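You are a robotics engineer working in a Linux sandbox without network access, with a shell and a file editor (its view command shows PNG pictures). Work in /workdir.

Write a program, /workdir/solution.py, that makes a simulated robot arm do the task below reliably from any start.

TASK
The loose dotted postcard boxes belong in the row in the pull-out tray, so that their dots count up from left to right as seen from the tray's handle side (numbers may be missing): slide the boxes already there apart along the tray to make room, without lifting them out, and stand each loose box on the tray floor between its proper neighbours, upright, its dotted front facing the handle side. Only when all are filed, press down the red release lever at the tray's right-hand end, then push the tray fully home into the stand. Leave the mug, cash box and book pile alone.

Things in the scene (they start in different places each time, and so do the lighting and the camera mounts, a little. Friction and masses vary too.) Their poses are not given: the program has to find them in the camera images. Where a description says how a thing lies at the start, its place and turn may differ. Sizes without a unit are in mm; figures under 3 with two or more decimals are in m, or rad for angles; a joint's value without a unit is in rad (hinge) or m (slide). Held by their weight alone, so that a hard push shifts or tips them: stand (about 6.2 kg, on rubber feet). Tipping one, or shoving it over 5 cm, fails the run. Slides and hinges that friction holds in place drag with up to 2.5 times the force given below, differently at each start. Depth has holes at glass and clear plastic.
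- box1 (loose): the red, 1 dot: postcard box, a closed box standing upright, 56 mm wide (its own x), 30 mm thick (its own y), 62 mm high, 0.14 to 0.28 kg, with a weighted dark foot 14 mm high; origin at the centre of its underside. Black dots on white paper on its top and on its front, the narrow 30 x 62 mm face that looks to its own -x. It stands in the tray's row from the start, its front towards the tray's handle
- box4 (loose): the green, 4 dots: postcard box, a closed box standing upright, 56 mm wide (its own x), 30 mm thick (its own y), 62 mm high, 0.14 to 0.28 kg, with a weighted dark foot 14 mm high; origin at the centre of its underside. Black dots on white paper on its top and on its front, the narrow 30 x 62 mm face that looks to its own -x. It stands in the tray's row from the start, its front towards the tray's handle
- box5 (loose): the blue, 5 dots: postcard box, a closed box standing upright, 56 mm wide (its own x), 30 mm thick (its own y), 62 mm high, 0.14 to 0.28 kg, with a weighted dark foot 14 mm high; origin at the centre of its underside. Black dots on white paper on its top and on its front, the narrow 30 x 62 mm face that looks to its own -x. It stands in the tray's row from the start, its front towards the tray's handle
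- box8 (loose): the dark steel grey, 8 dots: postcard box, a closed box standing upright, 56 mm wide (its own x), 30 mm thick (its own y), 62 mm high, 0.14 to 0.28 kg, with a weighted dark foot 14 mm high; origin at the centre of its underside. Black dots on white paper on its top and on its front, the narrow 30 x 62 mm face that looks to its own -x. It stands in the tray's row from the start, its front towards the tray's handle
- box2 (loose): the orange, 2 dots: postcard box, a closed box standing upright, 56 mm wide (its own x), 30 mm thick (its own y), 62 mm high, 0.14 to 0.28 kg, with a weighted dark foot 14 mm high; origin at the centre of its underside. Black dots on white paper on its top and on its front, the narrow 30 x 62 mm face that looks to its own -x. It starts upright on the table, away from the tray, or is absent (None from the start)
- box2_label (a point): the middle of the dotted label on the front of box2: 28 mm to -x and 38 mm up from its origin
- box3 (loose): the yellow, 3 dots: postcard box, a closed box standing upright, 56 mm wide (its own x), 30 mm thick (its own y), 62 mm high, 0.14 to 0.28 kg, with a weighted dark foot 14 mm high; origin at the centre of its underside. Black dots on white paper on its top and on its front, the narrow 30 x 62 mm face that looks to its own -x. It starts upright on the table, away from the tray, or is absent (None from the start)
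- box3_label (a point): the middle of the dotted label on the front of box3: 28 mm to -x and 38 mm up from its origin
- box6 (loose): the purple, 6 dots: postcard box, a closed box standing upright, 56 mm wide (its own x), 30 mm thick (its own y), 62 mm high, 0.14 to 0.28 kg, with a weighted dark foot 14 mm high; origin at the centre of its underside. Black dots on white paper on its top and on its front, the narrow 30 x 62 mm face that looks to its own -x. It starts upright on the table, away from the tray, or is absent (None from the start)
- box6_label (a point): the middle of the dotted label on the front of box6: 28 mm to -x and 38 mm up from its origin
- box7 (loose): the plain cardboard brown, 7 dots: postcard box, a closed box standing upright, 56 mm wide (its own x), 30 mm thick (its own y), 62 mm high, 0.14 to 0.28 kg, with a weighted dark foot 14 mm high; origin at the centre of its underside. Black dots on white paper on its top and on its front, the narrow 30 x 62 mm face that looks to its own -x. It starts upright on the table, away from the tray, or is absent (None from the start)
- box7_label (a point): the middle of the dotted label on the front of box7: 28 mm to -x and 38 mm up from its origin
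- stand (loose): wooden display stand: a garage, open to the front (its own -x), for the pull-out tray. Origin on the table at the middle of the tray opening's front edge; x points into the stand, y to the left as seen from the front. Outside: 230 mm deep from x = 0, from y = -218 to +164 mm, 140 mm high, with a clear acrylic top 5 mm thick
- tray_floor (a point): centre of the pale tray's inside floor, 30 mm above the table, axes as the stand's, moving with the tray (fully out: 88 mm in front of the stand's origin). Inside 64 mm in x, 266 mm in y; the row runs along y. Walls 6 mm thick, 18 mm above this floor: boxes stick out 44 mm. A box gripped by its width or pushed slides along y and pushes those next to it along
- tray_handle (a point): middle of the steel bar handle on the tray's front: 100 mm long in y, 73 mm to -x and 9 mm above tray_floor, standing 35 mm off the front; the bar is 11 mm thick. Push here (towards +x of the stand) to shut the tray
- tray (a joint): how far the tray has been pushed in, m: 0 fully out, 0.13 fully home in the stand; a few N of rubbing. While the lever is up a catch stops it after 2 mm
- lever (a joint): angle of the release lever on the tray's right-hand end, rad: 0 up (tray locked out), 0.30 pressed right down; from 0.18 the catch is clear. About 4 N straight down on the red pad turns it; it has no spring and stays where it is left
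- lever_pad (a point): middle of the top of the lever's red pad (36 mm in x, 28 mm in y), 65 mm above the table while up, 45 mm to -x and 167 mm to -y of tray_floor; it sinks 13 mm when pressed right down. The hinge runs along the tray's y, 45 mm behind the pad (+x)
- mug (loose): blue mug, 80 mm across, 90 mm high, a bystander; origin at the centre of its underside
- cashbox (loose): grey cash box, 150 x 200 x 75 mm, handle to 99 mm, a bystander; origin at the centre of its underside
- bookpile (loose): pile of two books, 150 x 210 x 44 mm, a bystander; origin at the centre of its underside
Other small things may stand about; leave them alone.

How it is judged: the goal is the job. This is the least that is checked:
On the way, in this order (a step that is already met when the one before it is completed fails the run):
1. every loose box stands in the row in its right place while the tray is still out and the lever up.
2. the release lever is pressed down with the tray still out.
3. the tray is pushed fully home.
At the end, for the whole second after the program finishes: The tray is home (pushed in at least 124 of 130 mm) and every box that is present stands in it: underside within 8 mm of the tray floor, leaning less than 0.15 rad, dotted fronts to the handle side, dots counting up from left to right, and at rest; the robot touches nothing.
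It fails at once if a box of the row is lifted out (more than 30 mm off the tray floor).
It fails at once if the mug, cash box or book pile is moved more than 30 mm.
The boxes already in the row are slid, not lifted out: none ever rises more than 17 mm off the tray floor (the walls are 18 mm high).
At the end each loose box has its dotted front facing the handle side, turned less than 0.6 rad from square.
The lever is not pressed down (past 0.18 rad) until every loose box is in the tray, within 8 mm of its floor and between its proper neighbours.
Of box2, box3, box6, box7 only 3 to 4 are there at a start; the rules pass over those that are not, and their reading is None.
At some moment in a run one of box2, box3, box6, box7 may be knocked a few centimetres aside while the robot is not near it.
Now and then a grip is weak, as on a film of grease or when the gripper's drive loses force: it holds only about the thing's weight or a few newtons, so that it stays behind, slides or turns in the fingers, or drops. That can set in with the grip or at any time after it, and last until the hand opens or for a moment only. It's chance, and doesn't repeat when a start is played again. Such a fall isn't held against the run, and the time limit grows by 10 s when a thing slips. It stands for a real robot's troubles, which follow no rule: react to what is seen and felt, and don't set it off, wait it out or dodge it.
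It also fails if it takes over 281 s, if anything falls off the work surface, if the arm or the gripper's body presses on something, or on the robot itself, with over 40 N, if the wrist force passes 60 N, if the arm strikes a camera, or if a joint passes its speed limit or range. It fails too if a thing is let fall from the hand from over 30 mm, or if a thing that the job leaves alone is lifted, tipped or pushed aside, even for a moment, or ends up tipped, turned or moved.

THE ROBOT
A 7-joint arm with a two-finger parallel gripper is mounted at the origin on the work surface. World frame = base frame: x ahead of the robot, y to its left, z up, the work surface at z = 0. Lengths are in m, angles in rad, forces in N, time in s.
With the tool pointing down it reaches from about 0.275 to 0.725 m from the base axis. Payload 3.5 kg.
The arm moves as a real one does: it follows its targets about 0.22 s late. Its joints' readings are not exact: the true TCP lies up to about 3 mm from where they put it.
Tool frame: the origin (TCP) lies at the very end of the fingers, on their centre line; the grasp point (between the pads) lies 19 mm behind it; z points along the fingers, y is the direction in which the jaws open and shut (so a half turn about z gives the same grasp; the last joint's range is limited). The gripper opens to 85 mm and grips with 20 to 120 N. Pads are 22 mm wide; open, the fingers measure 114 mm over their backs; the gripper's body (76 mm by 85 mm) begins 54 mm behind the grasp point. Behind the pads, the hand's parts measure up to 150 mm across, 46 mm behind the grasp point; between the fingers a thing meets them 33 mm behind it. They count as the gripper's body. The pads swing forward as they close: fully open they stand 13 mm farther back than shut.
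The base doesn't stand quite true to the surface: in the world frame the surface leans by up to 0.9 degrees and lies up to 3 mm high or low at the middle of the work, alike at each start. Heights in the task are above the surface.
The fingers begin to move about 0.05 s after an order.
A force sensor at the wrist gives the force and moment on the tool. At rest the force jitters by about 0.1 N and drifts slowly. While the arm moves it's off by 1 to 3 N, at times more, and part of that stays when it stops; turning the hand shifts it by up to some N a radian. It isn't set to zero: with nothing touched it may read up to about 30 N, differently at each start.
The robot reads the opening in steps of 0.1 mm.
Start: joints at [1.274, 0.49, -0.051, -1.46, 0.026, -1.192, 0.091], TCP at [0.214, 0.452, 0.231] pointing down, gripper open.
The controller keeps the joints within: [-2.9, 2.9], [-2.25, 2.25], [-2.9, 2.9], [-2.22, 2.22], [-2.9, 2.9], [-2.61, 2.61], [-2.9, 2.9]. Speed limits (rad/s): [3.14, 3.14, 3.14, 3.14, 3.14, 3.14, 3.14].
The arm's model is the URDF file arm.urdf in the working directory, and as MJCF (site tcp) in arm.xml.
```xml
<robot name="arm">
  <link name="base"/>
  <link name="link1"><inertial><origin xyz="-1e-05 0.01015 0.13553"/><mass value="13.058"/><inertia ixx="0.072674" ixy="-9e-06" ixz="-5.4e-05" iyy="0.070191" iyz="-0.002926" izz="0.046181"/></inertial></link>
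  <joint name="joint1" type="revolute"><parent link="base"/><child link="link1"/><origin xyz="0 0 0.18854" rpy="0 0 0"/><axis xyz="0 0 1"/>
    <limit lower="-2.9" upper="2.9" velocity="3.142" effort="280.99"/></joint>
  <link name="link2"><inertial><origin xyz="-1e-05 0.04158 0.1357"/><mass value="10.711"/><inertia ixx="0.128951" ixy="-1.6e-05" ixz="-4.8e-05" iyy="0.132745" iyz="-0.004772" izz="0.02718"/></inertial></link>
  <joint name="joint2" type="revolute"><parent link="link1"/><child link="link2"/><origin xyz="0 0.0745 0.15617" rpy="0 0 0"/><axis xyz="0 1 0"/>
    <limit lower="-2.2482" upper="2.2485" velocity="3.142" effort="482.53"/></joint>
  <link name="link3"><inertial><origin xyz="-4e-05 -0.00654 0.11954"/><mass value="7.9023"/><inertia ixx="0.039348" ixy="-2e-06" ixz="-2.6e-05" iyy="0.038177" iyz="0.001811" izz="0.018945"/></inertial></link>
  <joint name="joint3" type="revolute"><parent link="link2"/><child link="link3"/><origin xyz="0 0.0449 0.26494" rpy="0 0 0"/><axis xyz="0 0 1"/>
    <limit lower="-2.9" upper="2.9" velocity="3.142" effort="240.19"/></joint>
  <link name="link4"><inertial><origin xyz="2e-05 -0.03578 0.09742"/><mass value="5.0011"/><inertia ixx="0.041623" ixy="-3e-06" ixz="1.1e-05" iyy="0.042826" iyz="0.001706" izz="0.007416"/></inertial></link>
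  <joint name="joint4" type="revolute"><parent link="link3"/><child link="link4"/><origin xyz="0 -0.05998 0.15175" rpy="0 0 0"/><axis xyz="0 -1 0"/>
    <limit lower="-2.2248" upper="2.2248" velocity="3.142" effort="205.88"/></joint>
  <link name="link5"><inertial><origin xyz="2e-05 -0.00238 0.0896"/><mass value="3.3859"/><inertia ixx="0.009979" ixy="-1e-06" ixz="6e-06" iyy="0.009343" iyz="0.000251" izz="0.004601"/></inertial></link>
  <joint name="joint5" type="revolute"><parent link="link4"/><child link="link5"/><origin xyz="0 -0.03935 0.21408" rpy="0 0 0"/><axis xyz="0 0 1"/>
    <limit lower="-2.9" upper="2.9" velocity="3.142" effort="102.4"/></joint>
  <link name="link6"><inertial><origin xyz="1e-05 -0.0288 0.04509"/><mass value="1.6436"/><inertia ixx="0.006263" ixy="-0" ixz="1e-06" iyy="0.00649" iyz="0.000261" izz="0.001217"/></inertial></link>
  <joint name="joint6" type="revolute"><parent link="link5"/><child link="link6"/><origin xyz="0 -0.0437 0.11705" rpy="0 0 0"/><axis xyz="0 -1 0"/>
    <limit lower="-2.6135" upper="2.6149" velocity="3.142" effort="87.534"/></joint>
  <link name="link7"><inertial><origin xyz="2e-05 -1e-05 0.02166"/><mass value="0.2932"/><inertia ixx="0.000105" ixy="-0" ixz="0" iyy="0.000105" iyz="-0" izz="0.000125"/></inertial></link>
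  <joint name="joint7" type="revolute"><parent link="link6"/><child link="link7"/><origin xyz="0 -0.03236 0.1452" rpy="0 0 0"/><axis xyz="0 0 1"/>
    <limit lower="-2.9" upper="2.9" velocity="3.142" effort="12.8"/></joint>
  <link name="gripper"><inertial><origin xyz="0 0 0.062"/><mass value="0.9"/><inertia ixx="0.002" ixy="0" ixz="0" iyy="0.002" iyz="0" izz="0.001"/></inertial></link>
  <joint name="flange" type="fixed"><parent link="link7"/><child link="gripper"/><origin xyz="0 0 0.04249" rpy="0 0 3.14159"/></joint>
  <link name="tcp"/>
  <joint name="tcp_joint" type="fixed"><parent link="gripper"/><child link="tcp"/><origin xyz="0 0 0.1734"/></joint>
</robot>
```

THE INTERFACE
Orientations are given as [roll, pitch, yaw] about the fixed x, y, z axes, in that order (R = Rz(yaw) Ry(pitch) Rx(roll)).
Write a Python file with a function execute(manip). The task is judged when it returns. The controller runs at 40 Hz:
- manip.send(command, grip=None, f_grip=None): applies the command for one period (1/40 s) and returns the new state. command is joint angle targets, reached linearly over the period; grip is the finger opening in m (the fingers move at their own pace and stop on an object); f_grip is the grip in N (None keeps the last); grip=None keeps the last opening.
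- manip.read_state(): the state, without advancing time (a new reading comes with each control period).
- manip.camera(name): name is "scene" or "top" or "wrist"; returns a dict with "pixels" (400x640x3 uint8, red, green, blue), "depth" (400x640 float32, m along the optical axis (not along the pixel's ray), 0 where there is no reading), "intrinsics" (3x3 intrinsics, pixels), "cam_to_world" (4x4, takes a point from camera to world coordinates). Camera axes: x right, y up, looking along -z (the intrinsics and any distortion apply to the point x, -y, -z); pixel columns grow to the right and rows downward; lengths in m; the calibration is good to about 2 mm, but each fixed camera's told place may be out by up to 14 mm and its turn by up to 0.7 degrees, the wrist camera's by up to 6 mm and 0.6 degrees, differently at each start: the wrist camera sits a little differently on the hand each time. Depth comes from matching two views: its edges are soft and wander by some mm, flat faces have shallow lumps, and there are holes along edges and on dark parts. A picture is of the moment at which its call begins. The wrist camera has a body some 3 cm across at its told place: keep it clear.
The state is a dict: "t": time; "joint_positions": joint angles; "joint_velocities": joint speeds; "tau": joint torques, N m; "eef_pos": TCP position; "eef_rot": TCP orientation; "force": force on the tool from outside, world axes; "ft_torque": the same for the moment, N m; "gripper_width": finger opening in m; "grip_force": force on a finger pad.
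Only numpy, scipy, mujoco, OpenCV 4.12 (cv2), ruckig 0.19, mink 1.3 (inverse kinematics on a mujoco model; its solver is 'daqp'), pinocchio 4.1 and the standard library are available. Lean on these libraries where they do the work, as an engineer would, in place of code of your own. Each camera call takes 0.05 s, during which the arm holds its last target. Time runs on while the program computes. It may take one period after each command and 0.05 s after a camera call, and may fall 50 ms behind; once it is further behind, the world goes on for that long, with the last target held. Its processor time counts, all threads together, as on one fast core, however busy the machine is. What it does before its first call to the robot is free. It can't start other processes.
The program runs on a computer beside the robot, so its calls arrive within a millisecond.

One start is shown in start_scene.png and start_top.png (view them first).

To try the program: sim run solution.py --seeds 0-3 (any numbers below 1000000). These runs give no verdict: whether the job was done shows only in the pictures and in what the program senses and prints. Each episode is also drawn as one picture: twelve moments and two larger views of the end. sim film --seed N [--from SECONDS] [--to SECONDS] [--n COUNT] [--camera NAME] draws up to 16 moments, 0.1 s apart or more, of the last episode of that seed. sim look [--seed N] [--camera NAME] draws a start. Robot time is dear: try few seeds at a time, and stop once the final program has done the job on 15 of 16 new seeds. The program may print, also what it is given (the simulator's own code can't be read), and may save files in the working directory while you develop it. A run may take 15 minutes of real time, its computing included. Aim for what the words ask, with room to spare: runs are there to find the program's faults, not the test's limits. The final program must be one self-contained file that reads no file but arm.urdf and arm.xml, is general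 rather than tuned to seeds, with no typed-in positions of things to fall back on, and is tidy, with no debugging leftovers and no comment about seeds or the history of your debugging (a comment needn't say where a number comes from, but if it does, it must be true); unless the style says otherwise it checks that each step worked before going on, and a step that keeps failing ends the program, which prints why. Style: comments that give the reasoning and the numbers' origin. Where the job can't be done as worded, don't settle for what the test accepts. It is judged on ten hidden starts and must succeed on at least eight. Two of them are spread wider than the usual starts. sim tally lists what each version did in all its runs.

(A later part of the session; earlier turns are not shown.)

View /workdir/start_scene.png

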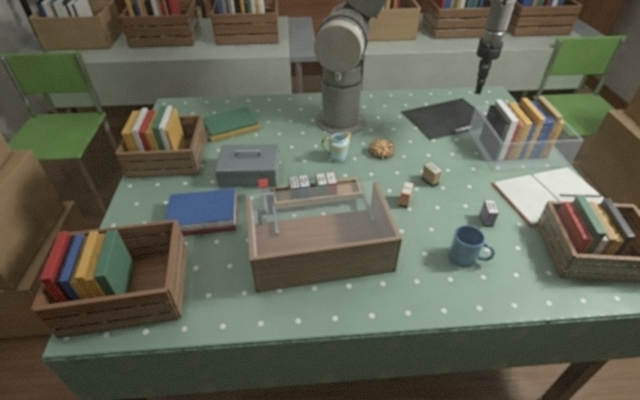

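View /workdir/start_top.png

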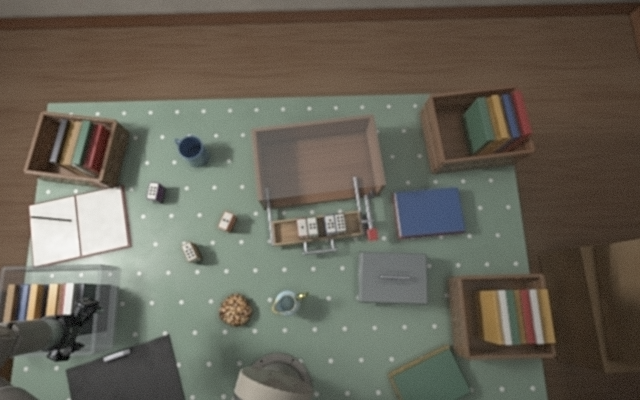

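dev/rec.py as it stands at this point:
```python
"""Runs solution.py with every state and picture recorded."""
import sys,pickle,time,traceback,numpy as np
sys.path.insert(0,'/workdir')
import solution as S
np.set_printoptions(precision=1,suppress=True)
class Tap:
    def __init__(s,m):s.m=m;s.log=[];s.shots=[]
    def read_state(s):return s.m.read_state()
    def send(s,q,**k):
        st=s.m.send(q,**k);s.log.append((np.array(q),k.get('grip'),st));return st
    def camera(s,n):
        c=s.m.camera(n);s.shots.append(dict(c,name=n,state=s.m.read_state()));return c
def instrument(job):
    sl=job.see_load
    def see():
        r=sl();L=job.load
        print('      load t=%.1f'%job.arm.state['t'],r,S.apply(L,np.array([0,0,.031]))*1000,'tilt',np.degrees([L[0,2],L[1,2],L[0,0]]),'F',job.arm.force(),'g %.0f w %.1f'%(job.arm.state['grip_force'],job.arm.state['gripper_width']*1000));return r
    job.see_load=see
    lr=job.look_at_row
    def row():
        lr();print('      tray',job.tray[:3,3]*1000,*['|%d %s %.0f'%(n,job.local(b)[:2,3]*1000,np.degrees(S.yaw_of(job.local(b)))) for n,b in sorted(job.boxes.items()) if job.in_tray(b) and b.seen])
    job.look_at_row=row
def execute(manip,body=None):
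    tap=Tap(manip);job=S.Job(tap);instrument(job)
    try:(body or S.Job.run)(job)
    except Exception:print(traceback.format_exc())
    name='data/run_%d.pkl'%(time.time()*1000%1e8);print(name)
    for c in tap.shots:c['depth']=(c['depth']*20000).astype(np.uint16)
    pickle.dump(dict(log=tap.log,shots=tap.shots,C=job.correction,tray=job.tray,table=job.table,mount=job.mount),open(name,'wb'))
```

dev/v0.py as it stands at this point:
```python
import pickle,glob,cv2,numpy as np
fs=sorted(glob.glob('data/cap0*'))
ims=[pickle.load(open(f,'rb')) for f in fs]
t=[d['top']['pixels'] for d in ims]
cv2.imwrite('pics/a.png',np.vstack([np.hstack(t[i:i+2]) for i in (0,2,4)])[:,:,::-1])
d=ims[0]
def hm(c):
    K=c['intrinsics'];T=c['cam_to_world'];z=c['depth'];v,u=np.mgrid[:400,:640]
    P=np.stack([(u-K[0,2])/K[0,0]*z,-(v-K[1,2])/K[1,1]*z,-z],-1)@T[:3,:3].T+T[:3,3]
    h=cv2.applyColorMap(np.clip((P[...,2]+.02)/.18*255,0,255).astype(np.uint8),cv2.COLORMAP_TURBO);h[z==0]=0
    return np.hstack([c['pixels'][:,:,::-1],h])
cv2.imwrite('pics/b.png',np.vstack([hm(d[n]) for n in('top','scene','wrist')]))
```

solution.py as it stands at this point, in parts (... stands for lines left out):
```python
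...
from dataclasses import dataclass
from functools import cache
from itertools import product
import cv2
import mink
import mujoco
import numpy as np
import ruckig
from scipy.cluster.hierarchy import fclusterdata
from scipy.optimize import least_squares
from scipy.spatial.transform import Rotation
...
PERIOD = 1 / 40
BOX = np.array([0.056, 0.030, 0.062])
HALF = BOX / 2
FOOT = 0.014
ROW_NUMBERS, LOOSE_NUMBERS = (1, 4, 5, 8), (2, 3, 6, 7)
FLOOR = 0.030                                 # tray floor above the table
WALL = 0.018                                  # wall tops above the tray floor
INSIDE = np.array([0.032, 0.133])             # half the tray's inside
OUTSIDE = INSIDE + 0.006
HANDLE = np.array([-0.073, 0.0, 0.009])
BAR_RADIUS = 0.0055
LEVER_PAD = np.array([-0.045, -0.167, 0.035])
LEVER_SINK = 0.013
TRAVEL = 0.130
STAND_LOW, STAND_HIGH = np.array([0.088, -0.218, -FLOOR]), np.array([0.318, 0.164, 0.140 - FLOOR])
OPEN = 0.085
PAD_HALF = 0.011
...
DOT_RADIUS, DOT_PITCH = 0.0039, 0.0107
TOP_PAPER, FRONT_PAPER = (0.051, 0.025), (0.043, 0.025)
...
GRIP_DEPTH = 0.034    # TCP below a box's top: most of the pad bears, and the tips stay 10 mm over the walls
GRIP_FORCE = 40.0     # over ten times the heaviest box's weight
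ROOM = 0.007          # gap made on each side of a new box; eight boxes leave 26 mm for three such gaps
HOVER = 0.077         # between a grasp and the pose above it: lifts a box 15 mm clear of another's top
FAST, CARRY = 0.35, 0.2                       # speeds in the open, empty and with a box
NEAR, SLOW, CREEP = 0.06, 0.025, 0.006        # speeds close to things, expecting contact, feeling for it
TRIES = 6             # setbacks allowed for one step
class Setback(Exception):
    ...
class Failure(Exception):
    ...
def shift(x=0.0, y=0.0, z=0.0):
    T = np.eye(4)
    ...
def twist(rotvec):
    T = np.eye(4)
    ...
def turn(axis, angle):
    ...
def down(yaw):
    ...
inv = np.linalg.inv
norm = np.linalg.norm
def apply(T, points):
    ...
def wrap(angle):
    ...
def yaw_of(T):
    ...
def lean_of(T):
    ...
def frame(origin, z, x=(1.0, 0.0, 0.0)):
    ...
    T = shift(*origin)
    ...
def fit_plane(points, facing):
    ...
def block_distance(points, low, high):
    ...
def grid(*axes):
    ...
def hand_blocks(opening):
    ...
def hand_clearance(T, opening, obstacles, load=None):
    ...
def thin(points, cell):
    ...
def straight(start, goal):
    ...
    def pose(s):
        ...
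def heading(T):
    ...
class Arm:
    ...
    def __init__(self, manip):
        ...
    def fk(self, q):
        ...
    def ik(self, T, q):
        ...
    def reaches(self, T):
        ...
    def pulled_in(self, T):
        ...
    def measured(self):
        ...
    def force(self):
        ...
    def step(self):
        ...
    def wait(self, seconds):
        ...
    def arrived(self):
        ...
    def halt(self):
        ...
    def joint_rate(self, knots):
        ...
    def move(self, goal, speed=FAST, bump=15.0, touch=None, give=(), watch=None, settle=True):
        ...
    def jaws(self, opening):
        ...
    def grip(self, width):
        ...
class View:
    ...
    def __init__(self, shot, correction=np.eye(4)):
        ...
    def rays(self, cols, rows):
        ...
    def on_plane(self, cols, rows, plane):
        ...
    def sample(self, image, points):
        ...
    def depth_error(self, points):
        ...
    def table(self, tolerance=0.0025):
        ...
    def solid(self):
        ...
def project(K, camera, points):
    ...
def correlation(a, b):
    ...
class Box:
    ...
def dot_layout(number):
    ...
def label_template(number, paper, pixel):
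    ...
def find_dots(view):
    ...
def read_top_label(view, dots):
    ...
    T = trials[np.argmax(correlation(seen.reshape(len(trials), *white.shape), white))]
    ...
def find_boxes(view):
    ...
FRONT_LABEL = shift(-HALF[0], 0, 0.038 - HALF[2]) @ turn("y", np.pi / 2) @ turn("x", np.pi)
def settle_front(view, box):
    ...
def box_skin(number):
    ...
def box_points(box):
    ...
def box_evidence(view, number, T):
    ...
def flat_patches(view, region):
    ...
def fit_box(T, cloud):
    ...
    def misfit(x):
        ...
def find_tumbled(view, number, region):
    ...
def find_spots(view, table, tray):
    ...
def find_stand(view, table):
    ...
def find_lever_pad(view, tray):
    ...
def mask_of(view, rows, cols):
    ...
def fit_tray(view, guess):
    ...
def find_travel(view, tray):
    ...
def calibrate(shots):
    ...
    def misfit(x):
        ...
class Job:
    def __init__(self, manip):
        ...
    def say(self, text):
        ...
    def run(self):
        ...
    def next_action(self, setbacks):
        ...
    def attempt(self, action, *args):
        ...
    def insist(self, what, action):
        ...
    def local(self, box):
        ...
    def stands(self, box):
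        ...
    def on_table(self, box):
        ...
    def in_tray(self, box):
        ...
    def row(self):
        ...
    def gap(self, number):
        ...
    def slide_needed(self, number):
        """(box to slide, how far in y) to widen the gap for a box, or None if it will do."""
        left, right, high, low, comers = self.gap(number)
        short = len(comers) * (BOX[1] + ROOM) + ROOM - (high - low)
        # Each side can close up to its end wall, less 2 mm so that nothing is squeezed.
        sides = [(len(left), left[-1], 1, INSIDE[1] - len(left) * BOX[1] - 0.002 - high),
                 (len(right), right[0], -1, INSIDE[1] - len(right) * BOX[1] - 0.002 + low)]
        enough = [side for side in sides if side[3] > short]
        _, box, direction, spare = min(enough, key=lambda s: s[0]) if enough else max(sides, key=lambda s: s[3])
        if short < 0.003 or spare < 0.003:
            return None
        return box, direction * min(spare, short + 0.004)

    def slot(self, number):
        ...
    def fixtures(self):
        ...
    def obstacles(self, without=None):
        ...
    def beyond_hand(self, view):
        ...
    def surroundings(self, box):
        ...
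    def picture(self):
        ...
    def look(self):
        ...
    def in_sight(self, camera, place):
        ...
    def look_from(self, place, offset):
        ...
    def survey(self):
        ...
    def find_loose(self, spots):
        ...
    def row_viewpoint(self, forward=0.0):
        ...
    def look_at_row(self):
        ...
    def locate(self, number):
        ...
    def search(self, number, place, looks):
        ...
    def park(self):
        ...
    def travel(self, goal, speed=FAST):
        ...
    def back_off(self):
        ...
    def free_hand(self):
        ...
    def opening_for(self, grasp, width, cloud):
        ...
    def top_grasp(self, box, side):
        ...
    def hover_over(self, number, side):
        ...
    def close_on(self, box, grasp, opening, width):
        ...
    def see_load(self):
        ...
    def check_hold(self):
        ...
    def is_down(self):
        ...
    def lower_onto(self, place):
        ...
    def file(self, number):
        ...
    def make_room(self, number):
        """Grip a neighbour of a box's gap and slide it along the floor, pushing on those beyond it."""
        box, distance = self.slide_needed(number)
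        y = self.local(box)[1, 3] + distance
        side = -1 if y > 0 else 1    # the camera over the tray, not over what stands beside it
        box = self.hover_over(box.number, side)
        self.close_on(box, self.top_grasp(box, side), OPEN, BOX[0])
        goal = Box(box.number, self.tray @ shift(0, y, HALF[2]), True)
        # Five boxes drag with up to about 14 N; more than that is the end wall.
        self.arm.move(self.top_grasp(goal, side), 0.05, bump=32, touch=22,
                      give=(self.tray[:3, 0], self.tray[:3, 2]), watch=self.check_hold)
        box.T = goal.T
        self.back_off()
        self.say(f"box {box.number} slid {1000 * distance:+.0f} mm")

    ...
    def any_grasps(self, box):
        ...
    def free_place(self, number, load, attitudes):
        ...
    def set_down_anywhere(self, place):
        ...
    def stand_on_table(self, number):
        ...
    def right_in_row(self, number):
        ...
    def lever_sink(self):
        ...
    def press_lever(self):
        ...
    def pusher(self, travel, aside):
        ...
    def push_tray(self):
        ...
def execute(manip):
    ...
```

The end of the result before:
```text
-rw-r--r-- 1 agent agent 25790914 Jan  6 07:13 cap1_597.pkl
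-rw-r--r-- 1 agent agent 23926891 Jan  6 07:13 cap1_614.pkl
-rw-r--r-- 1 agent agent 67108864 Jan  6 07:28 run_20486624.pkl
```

```bash
cd /workdir; rm data/run_*; python3 - <<'E'
s=open('solution.py').read()
s=s.replace('''        if short < 0.003 or spare < 0.003:
            return None''','''        if (high - low - len(comers) * BOX[1]) / (len(comers) + 1) > ROOM - 0.002 or spare < 0.004:
            return None''')
s=s.replace('''        goal = Box(box.number, self.tray @ shift(0, y, HALF[2]), True)
''','''        # The pads swing forward as they close and press the box down; a millimetre takes that off.
        self.arm.move(self.arm.T @ shift(z=-0.001), SLOW)
        goal = Box(box.number, self.tray @ shift(0, y, HALF[2] + 0.001), True)
''')
open('solution.py','w').write(s)
s=open('dev/rec.py').read()
a=s.index("    name='data/run_")
s=s[:a]+'''    name='data/run_%d'%(time.time()*1000%1e8);print(name)
    pickle.dump(dict(log=tap.log,C=job.correction,tray=job.tray,table=job.table,mount=job.mount),open(name+'.pkl','wb'))
    for c in tap.shots:c['depth']=(c['depth']*20000).astype(np.uint16)
    for i in range(0,len(tap.shots),40):pickle.dump(tap.shots[i:i+40],open(name+'_s%02d.pkl'%(i//40),'wb'))
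'''
s=s.replace("        print('      load","        if not r or job.held not in S.ROW_NUMBERS or abs(L[0,2])>.02 or job.arm.state['grip_force']<35 or job.arm.state['t']-last[0]>1.5:last[0]=job.arm.state['t'];print('      load").replace("*1000));return r","*1000))\n        return r").replace("    sl=job.see_load","    sl=job.see_load;last=[0]")
open('dev/rec.py','w').write(s)
E
cat > dev/ld.py <<'E'
import sys;sys.path.insert(0,'/workdir')
import pickle,glob,numpy as np,cv2
from solution import *
np.set_printoptions(precision=1,suppress=True,linewidth=170)
def load(name):
    d=pickle.load(open(f'data/run_{name}.pkl','rb'));d['shots']=[c for f in sorted(glob.glob(f'data/run_{name}_s*')) for c in pickle.load(open(f,'rb'))]
    for c in d['shots']:c['depth']=c['depth'].astype(np.float32)/20000;c['t']=c['state']['t']
    return d
def near(d,t):return min(d['shots'],key=lambda c:abs(c['t']-t))
def sheet(d,t0,t1,out='pics/a.png'):
    ims=[cv2.putText(c['pixels'][:,:,::-1].copy(),'%.1f'%c['t'],(5,25),0,.9,(0,0,255),2) for c in d['shots'] if t0<=c['t']<=t1][:12]
    ims+=[ims[0]*0]*(-len(ims)%3);cv2.imwrite(out,np.vstack([np.hstack(ims[i:i+3]) for i in range(0,len(ims),3)]))
def trace(d,t0,t1,k=4):
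    class F:
        def read_state(s):return d['log'][0][2]
    a=Arm(F());Ti=inv(d['tray']);F0=None
    for q,g,s in d['log'][::k]:
        if t0<=s['t']<=t1:
            F0=s['force'] if F0 is None else F0
            print('%.2f'%s['t'],'cmd',(Ti@a.fk(q))[:3,3]*1000,'at',apply(Ti,s['eef_pos'])*1000,'F',Ti[:3,:3]@(s['force']-F0),'w %.1f g %.0f'%(s['gripper_width']*1000,s['grip_force']),'dq %.1f v %.3f'%(1000*np.abs(q-s['joint_positions']).max(),np.abs(s['joint_velocities']).max()))
E
time sim run dev/rec.py --seeds 1-4
```

```text
seed 1: stopped at 291.01 s: out of time (291.01 s, 8.42 s of it while the program computed)
  peaks (forces smoothed over 0.04 s; joint_speed as a share of its limit): {'wrist_N': 7.7, 'joint_speed': 0.54}
  printed:
    [ 28.1 s] loose boxes: [2, 3, 7]
          load t=34.5 False [ -0.   0. -34.] tilt [0. 0. 0.] F [  2.9 -17.6  -9.2] g 43 w 55.3
    [ 34.5 s] setback: box 4 cannot be seen in the hand
          tray [567.8   8.8  30.6] |1 [ 0.1 64.1] 0 |4 [-0.9 32.8] -0 |5 [-0.  -4.8] 0 |8 [ -0.2 -35. ] 0
          load t=45.1 False [  0.   0. -34.] tilt [0. 0. 0.] F [  3.1 -17.3  -9.3] g 43 w 55.3
    [ 45.1 s] setback: box 4 cannot be seen in the hand
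          tray [567.9   8.6  30.6] |1 [ 0.  64.5] 0 |4 [-2.1 32.1] 0 |5 [ 0.  -4.9] 0 |8 [ -0.1 -34.9] 0
          load t=55.8 False [  0.  -0. -34.] tilt [0. 0. 0.] F [  3.5 -17.2  -9.3] g 43 w 55.3
    [ 55.8 s] setback: box 4 cannot be seen in the hand
          tray [568.    8.4  30.5] |1 [ 0.  64.7] -0 |4 [-3.1 31.4] -0 |5 [-0.2 -4.5] -0 |8 [ -0.4 -35. ] -0
          load t=66.6 False [  0.  -0. -34.] tilt [0. 0. 0.] F [  3.3 -17.4  -9. ] g 42 w 55.3
    [ 66.6 s] setback: box 4 cannot be seen in the hand
          tray [567.6   8.4  30.6] |1 [ 0.2 64.9] 0 |4 [-3.3 30.8] 0 |5 [ 0.2 -4.5] 0 |8 [  0.1 -34.5] -0
          load t=77.3 True [  0.4  -0.1 -33.2] tilt [-0.  -0.   0.1] F [  3.1 -17.   -9.6] g 43 w 55.3
          load t=79.1 True [  0.5  -0.1 -33.2] tilt [0.1 0.  0.1] F [  3.4 -17.5 -10. ] g 43 w 55.3
    [ 80.7 s] box 8 slid -48 mm
          tray [567.8   8.8  30.6] |1 [ 0.1 64. ] 0 |4 [-3.5 30.3] 0 |5 [-0.  -4.8] 0 |8 [ -0.6 -81.6] 0
          load t=89.6 False [  0.   0. -34.] tilt [-0.  0.  0.] F [  2.9 -17.4 -10.3] g 43 w 55.2
    [ 89.6 s] setback: box 7 cannot be seen in the hand
          load t=90.1 False [  0.   0. -34.] tilt [-0.  0.  0.] F [  2.6 -17.4 -10.3] g 43 w 55.2
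          load t=108.9 False [ -0.   0. -34.] tilt [-0.  0.  0.] F [  2.5 -17.4  -8.7] g 9 w 55.7
    [108.9 s] setback: box 7 cannot be seen in the hand
          load t=109.4 False [ -0.   0. -34.] tilt [-0.  0.  0.] F [  2.1 -17.6  -8.4] g 9 w 55.7
    [110.1 s] setback while freeing the hand: the box slipped out of the fingers
          load t=119.3 False [ -0.   0. -34.] tilt [-0.  0.  0.] F [  2.8 -17.2 -10.2] g 43 w 55.2
    [119.3 s] setback: box 7 cannot be seen in the hand
          load t=119.8 False [ -0.   0. -34.] tilt [-0.  0.  0.] F [  2.4 -17.2 -10.3] g 43 w 55.2
          load t=137.9 False [ -0.   0. -34.] tilt [0. 0. 0.] F [  2.6 -17.4 -10.5] g 43 w 55.2
    [137.9 s] setback: box 7 cannot be seen in the hand
          load t=138.5 False [ -0.   0. -34.] tilt [0. 0. 0.] F [  2.7 -17.5 -10.3] g 43 w 55.2
          load t=158.4 False [  0.   0. -34.] tilt [0. 0. 0.] F [  4.2 -17.1  -9.4] g 43 w 55.3
    [158.4 s] setback: box 4 cannot be seen in the hand
          tray [567.8   8.5  30.6] |1 [ 0.1 64.4] 0 |4 [-3.9 29.8] 0 |5 [-0.  -4.7] -0 |8 [ -0.5 -81.6] 0
          load t=169.2 False [  0.  -0. -34.] tilt [-0.  0.  0.] F [  6.1 -16.7 -10. ] g 43 w 55.3
    [169.2 s] setback: box 4 cannot be seen in the hand
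          tray [567.7   8.4  30.6] |1 [ 0.2 64.2] 0 |4 [-3.6 29.1] 0 |5 [ 0.1 -4.3] -0 |8 [ -0.5 -81.3] 0
          load t=179.9 False [  0.  -0. -34.] tilt [-0.  0.  0.] F [  5.7 -16.7 -10. ] g 43 w 55.3
    [179.9 s] setback: box 4 cannot be seen in the hand
          tray [567.7   8.7  30.6] |1 [ 0.3 64.1] -0 |4 [-3.6 28. ] -0 |5 [ 0.1 -5.4] -0 |8 [ -0.5 -81.8] 0
          load t=190.6 False [  0.  -0. -34.] tilt [0. 0. 0.] F [  6.3 -16.1 -10. ] g 43 w 55.3
    [190.6 s] setback: box 4 cannot be seen in the hand
          tray [567.8   8.6  30.6] |1 [ 0.2 64.3] -0 |4 [-3.7 27.4] 0 |5 [-0.  -6.3] -0 |8 [ -0.6 -81.6] 0
          load t=201.2 False [ -0.   0. -34.] tilt [0. 0. 0.] F [  2.5 -17.4 -10.5] g 43 w 55.2
    [201.2 s] setback: box 7 cannot be seen in the hand
          load t=201.8 False [ -0.   0. -34.] tilt [0. 0. 0.] F [  2.4 -17.3 -10.2] g 43 w 55.2
          load t=219.8 False [ -0.  -0. -34.] tilt [0. 0. 0.] F [  3.  -17.2 -10.3] g 32 w 55.5
    [219.8 s] setback: box 7 cannot be seen in the hand
          load t=220.2 False [ -0.  -0. -34.] tilt [0. 0. 0.] F [  2.8 -17.  -10.3] g 32 w 55.5
          load t=240.2 False [  0.  -0. -34.] tilt [0. 0. 0.] F [  5.6 -16.8 -10.1] g 43 w 55.3
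    [240.2 s] setback: box 4 cannot be seen in the hand
          tray [567.7   8.7  30.6] |1 [ 0.1 64.3] 0 |4 [-3.6 26.3] 0 |5 [ 0.1 -7.2] 0 |8 [ -0.4 -81.9] 0
          load t=250.9 False [  0.  -0. -34.] tilt [0. 0. 0.] F [  5.9 -16.6 -10.2] g 43 w 55.3
    [250.9 s] setback: box 4 cannot be seen in the hand
          tray [567.8   8.1  30.6] |1 [ 0.  64.9] 0 |4 [-3.8 25.9] 0 |5 [-0.1 -7.3] 0 |8 [ -0.5 -81.1] 0
          load t=261.6 False [  0.   0. -34.] tilt [-0.  0.  0.] F [  6.  -15.6  -9.6] g 43 w 55.3
    [261.6 s] setback: box 4 cannot be seen in the hand
          tray [567.8   8.8  30.6] |1 [ 0.1 64. ] 0 |4 [-3.7 24.4] 0 |5 [-0.2 -8.8] 0 |8 [ -0.6 -81.7] 0
          load t=272.3 False [ -0.   0. -34.] tilt [0. 0. 0.] F [  6.1 -15.6  -9.7] g 43 w 55.3
    [272.3 s] setback: box 4 cannot be seen in the hand
          tray [567.6   8.6  30.6] |1 [ 0.5 64.2] 0 |4 [-3.6 23.4] 0 |5 [ -0. -10.] -0 |8 [ -0.3 -81.8] 0
          load t=282.9 False [ -0.   0. -34.] tilt [0. 0. 0.] F [  2.8 -16.9 -10.6] g 43 w 55.2
    [282.9 s] setback: box 7 cannot be seen in the hand
          load t=283.4 False [ -0.   0. -34.] tilt [0. 0. 0.] F [  2.6 -17.4 -10.7] g 43 w 55.2
seed 2: ran (136.86 s, 5.81 s of it while the program computed)
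  peaks (forces smoothed over 0.04 s; joint_speed as a share of its limit): {'wrist_N': 13.98, 'joint_speed': 0.54}
  printed:
    [ 30.6 s] loose boxes: [3, 6, 7]
          load t=37.6 True [  0.5   0.1 -33.3] tilt [ 0.   0.1 -0.2] F [ -0.1  -6.5 -28. ] g 43 w 55.5
          load t=39.4 True [  0.5   0.1 -33.3] tilt [ 0.1  0.1 -0.1] F [ -1.   -5.6 -29.5] g 43 w 55.5
    [ 41.0 s] box 4 slid -48 mm
          tray [ 598.9 -206.1   30.5] |1 [ 0.1 91.5] -0 |4 [-0.1 13.4] 0 |5 [ -0.3 -17.1] 0 |8 [  0.1 -46.7] 0
          load t=50.1 False [ -0.   0. -34.] tilt [0. 0. 0.] F [ -0.7  -7.  -28.9] g 44 w 55.5
    [ 50.1 s] setback: box 3 cannot be seen in the hand
          load t=50.6 False [ -0.   0. -34.] tilt [0. 0. 0.] F [ -0.9  -7.  -28.7] g 44 w 55.5
          load t=70.3 False [ -0.   0. -34.] tilt [0. 0. 0.] F [ -0.9  -6.7 -28.7] g 43 w 55.5
    [ 70.3 s] setback: box 3 cannot be seen in the hand
          load t=70.7 False [ -0.   0. -34.] tilt [0. 0. 0.] F [ -0.8  -6.9 -28.5] g 43 w 55.5
          load t=90.8 True [  0.2   0.1 -33.3] tilt [ 0.  -0.1 -0.4] F [ -1.   -8.  -28.8] g 43 w 55.5
          load t=92.5 True [  0.2   0.1 -33.3] tilt [-0.   0.  -0.4] F [ -0.9  -8.2 -29.1] g 43 w 55.5
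    [ 95.2 s] box 5 slid +73 mm
          tray [ 598.9 -206.1   30.5] |1 [ -0.2 115.6] 0 |4 [ 0.5 85.8] -0 |5 [-0.2 55.6] 0 |8 [  0.1 -46.9] 0
          load t=104.1 True [  0.3  -0.1 -33. ] tilt [-0.1 -0.1  0. ] F [ -0.1  -6.2 -27.2] g 4 w 55.9
          load t=104.4 True [  6.5  -0.1 -31.7] tilt [-0.1 -0.   0.1] F [ -0.2  -6.  -26.8] g 4 w 55.9
          load t=104.7 True [ 11.   -0.1 -32.7] tilt [-0.1 -0.1  0. ] F [ -0.1  -6.3 -27.1] g 5 w 55.9
    [104.7 s] setback: box 8 has shifted in the fingers
          tray [ 598.8 -206.3   30.4] |1 [  0.1 115.9] 0 |4 [ 0.5 86. ] -0 |5 [ 0.1 55.8] 0 |8 [ -0.5 -48. ] 0
          load t=115.5 True [ -0.1  -0.1 -33.3] tilt [ 0.  -0.  -0.1] F [  0.5  -5.9 -25.4] g 44 w 55.5
    [117.7 s] box 8 slid -11 mm
          tray [ 598.8 -206.4   30.5] |1 [  0.  116.1] 0 |4 [ 0.5 86.1] -0 |5 [-0.  56.1] 0 |8 [ -0.3 -58.9] 0
          load t=127.7 False [ -0.   0. -34.] tilt [0. 0. 0.] F [ -0.8  -7.  -29.4] g 43 w 55.3
    [127.7 s] setback: box 6 cannot be seen in the hand
          load t=128.2 False [ -0.   0. -34.] tilt [0. 0. 0.] F [ -0.9  -7.  -29.4] g 43 w 55.3
    [130.8 s] setback while freeing the hand: there is no free place to set the box down
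          load t=131.2 False [ -0.   0. -34.] tilt [0. 0. 0.] F [ -1.   -7.  -29.6] g 43 w 55.3
    [131.9 s] setback while freeing the hand: there is no free place to set the box down
          load t=132.3 False [ -0.   0. -34.] tilt [0. 0. 0.] F [ -0.8  -6.9 -29.3] g 43 w 55.3
    [132.7 s] setback while freeing the hand: there is no free place to set the box down
          load t=133.1 False [ -0.   0. -34.] tilt [0. 0. 0.] F [ -0.6  -6.7 -29.5] g 43 w 55.3
    [133.6 s] setback while freeing the hand: there is no free place to set the box down
          load t=134.0 False [ -0.   0. -34.] tilt [0. 0. 0.] F [ -0.9  -6.7 -29.4] g 43 w 55.3
    [134.4 s] setback while freeing the hand: there is no free place to set the box down
          load t=134.8 False [ -0.   0. -34.] tilt [0. 0. 0.] F [ -0.5  -7.1 -29.3] g 43 w 55.3
    [135.3 s] setback while freeing the hand: there is no free place to set the box down
    Traceback (most recent call last):
      File "/workdir/dev/rec.py", line 26, in execute
        try:(body or S.Job.run)(job)
            ~~~~~~~~~~~~~~~~~~~^^^^^
      File "/workdir/solution.py", line 811, in run
        if not self.attempt(action, number):
               ~~~~~~~~~~~~^^^^^^^^^^^^^^^^
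      File "/workdir/solution.py", line 853, in attempt
        raise Failure("the hand cannot be freed")
    solution.Failure: the hand cannot be freed
    
    data/run_20668794
seed 3: ran (176.68 s, 6.31 s of it while the program computed)
  peaks (forces smoothed over 0.04 s; joint_speed as a share of its limit): {'wrist_N': 29.44, 'joint_speed': 0.54}
  printed:
    [ 29.6 s] loose boxes: [2, 3, 6]
          load t=38.0 True [  0.1  -0.1 -33.7] tilt [-0.1 -0.   0.1] F [ 8.9 -0.1 -1.4] g 43 w 55.3
          load t=39.7 True [  0.1  -0.1 -33.6] tilt [-0.2 -0.1  0.1] F [ 8.3  1.4 -1. ] g 43 w 55.3
    [ 42.7 s] box 4 slid -84 mm
          tray [583.4 -51.9  30.5] |1 [ 0.4 67.2] -0 |4 [ -0.1 -47.7] 0 |5 [  0.4 -77.7] 0 |8 [   0.2 -107.6] 0
          load t=51.1 True [ -0.2  -0.  -33.6] tilt [-0.1  0.  -0. ] F [ 8.9 -0.1 -0.9] g 44 w 55.3
          load t=54.2 True [ -0.1  -0.1 -33.6] tilt [-0.2  0.  -0.1] F [ 8.8 -0.2 -0.7] g 44 w 55.3
          load t=59.3 True [ -0.2  -0.1 -33.6] tilt [-0.2  0.  -0.1] F [7.1 1.2 6.4] g 45 w 55.3
    [ 60.9 s] box 2 set in the row
          tray [583.5 -52.   30.5] |1 [ 0.3 67.1] -0 |2 [ 0.5 29.1] 0 |4 [ -0.3 -47.7] -0 |5 [ -0.  -77.5] 0 |8 [  -0.1 -107.4] 0
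          load t=69.6 True [  0.6   0.4 -33.5] tilt [-0.1 -0.1  0.1] F [ 8.8 -0.3 -1.9] g 44 w 55.3
          load t=73.0 True [  0.6   0.  -33.5] tilt [ 0.  -0.1  0.4] F [ 8.6 -0.4 -1.7] g 44 w 55.3
          load t=77.9 True [  0.5   0.  -33.5] tilt [-0.  -0.2  0.2] F [7.4 0.6 4. ] g 45 w 55.3
    [ 79.5 s] box 3 set in the row
          tray [583.4 -51.9  30.5] |1 [ 0.5 67.2] -0 |2 [ 0.5 29. ] 0 |3 [ 0.5 -9.6] 0 |4 [ -0.1 -47.8] -0 |5 [  0.2 -77.8] 0 |8 [   0.1 -107.6] 0
          load t=88.3 True [  0.1  -0.1 -33.6] tilt [-0.1  0.   0.1] F [ 9.2 -0.6 -1.8] g 43 w 55.3
          load t=90.1 True [  0.1  -0.1 -33.6] tilt [-0.1  0.  -0. ] F [ 8.6 -3.1  0.3] g 43 w 55.3
    [ 91.8 s] box 5 slid +48 mm
          tray [583.4 -51.9  30.5] |1 [ 0.8 90.9] -0 |2 [ 0.7 61.2] 0 |3 [ 0.8 30.7] 0 |4 [1.  0.6] 0 |5 [ -0.  -29.3] -0 |8 [   0.  -107.8] 0
    [125.4 s] box 6 set down on open table
          load t=136.5 True [ -0.2  -0.1 -33.5] tilt [-0.   0.  -0.1] F [ 9.2  0.3 -1.3] g 43 w 55.2
          load t=140.6 True [ -0.2   0.  -33.4] tilt [-0.1  0.   0.1] F [ 8.9  0.1 -1.5] g 43 w 55.2
          load t=145.2 True [ -0.2   0.1 -33.4] tilt [-0.2 -0.   0. ] F [7.3 1.1 6.1] g 43 w 55.2
    [146.7 s] box 6 set in the row
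          tray [583.6 -52.   30.4] |1 [ 0.8 90.9] -0 |2 [ 0.6 61.2] -0 |3 [ 0.8 30.7] 0 |4 [0.8 1. ] 0 |5 [ -0.1 -29.2] -0 |6 [  0.1 -67.7] 0 |8 [  -0.1 -107.6] 0
    [148.6 s] all filed: [1, 2, 3, 4, 5, 6, 8]
    [159.7 s] lever down by 13.6 mm
    [175.1 s] tray home: 129.8 mm in
    data/run_20704593
seed 4: stopped at 291.01 s: out of time (291.01 s, 9.18 s of it while the program computed)
  peaks (forces smoothed over 0.04 s; joint_speed as a share of its limit): {'wrist_N': 8.52, 'joint_speed': 0.54}
  printed:
    [ 21.9 s] setback: a move would leave the arm's reach
    [ 49.0 s] setback: a move would leave the arm's reach
    [ 87.6 s] loose boxes: [2, 6, 7]
          load t=95.0 True [  0.4  -0.1 -33.7] tilt [ 0.  -0.1 -1. ] F [-21.3  -1.3  -9.1] g 43 w 55.6
          load t=96.6 True [  0.5  -0.1 -33.7] tilt [ 0.1 -0.  -0.8] F [-21.5  -1.3  -9.4] g 43 w 55.6
    [ 98.3 s] box 1 slid +47 mm
          tray [ 561.6 -191.5   25.2] |1 [  0.1 109. ] -0 |4 [-0.1 31.2] -0 |5 [-0.  -7.7] 0 |8 [  0.1 -38.2] 0
          load t=108.7 False [ -0.   0. -34.] tilt [-0.  0.  0.] F [-21.4  -1.6  -8.8] g 44 w 55.6
    [108.7 s] setback: box 2 cannot be seen in the hand
          load t=109.1 False [ -0.   0. -34.] tilt [-0.  0.  0.] F [-21.9  -1.7  -8.6] g 44 w 55.6
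          load t=128.0 False [  0.   0. -34.] tilt [0. 0. 0.] F [-21.5  -1.8  -8.6] g 44 w 55.6
    [128.0 s] setback: box 2 cannot be seen in the hand
          load t=128.5 False [  0.   0. -34.] tilt [0. 0. 0.] F [-21.3  -1.7  -8.6] g 44 w 55.6
          load t=148.0 False [ -0.   0. -34.] tilt [-0.  0.  0.] F [-21.3  -1.7  -8.7] g 28 w 55.7
    [148.0 s] setback: box 8 cannot be seen in the hand
          tray [ 561.5 -192.    25.2] |1 [ -0.1 109.5] 0 |4 [-0.1 31.7] 0 |5 [ 0.1 -7. ] 0 |8 [ -0.8 -38.1] 0
          load t=158.9 False [  0.   0. -34.] tilt [0. 0. 0.] F [-21.4  -1.   -8.1] g 43 w 55.6
    [158.9 s] setback: box 8 cannot be seen in the hand
          tray [ 561.6 -191.5   25.2] |1 [  0.3 109. ] -0 |4 [ 0.1 31.3] -0 |5 [ 0.  -7.6] -0 |8 [ -1.8 -39.1] 0
          load t=169.7 False [  0.  -0. -34.] tilt [0. 0. 0.] F [-21.4  -1.   -8.8] g 43 w 55.6
    [169.7 s] setback: box 8 cannot be seen in the hand
          tray [ 561.6 -191.7   25.3] |1 [ -0. 109.] -0 |4 [-0.1 31.5] -0 |5 [-0.1 -7.5] 0 |8 [ -2.9 -39.2] 0
          load t=180.3 False [  0.   0. -34.] tilt [0. 0. 0.] F [-21.5  -1.4  -8.6] g 43 w 55.6
    [180.3 s] setback: box 8 cannot be seen in the hand
          tray [ 561.6 -191.5   25.2] |1 [  0.2 109. ] -0 |4 [ 0.  31.1] -0 |5 [ 0.2 -7.6] 0 |8 [ -3.8 -39.9] 0
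          load t=190.8 False [ -0.   0. -34.] tilt [-0.  0.  0.] F [-21.6  -1.6  -8.8] g 44 w 55.6
    [190.8 s] setback: box 2 cannot be seen in the hand
          load t=191.2 False [ -0.   0. -34.] tilt [-0.  0.  0.] F [-21.7  -1.6  -9. ] g 44 w 55.6
          load t=209.5 False [  0.   0. -34.] tilt [0. 0. 0.] F [-21.2  -1.7  -8.4] g 44 w 55.6
    [209.5 s] setback: box 2 cannot be seen in the hand
          load t=210.0 False [  0.   0. -34.] tilt [0. 0. 0.] F [-21.4  -1.7  -8.6] g 44 w 55.6
          load t=229.6 False [  0.   0. -34.] tilt [0. 0. 0.] F [-16.8  -2.5  -9.7] g 43 w 55.6
    [229.6 s] setback: box 8 cannot be seen in the hand
          tray [ 561.6 -191.8   25.2] |1 [ -0.  109.4] -0 |4 [-0.1 31.5] -0 |5 [ 0.  -7.2] 0 |8 [ -3.7 -39.7] 0
          load t=240.4 False [  0.   0. -34.] tilt [0. 0. 0.] F [-17.7  -2.4  -9.6] g 43 w 55.6
    [240.4 s] setback: box 8 cannot be seen in the hand
          tray [ 561.5 -191.8   25.2] |1 [  0.2 109.1] -0 |4 [-0.1 31.5] -0 |5 [ 0.1 -7.3] 0 |8 [ -3.6 -40.2] 0
          load t=251.3 False [  0.   0. -34.] tilt [0. 0. 0.] F [-17.9  -1.6  -9.1] g 32 w 55.7
    [251.3 s] setback: box 8 cannot be seen in the hand
          tray [ 561.5 -191.8   25.2] |1 [ -0.1 109.1] 0 |4 [-0.1 31.5] 0 |5 [ 0.1 -7.3] 0 |8 [ -3.8 -41.5] 0
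          load t=262.1 False [  0.   0. -34.] tilt [-0.  0.  0.] F [-16.4  -1.7  -9.7] g 43 w 55.6
    [262.1 s] setback: box 8 cannot be seen in the hand
          tray [ 561.5 -191.5   25.2] |1 [  0.3 108.8] -0 |4 [ 0.  31.2] -0 |5 [ 0.1 -7.8] 0 |8 [ -3.6 -42.3] 0
          load t=272.5 False [  0.   0. -34.] tilt [-0.  0.  0.] F [-21.2  -1.4  -8.8] g 44 w 55.6
    [272.5 s] setback: box 2 cannot be seen in the hand
          load t=273.1 False [  0.   0. -34.] tilt [-0.  0.  0.] F [-21.8  -1.5  -8.9] g 44 w 55.6
seed 1 drawn, picture: /workdir/pics/film_14_1.png
seed 2 drawn, picture: /workdir/pics/film_14_2.png
seed 3 drawn, picture: /workdir/pics/film_14_3.png
seed 4 drawn, picture: /workdir/pics/film_14_4.png
4 run

real	4m21.891s
user	0m0.025s
sys	0m0.007s
```

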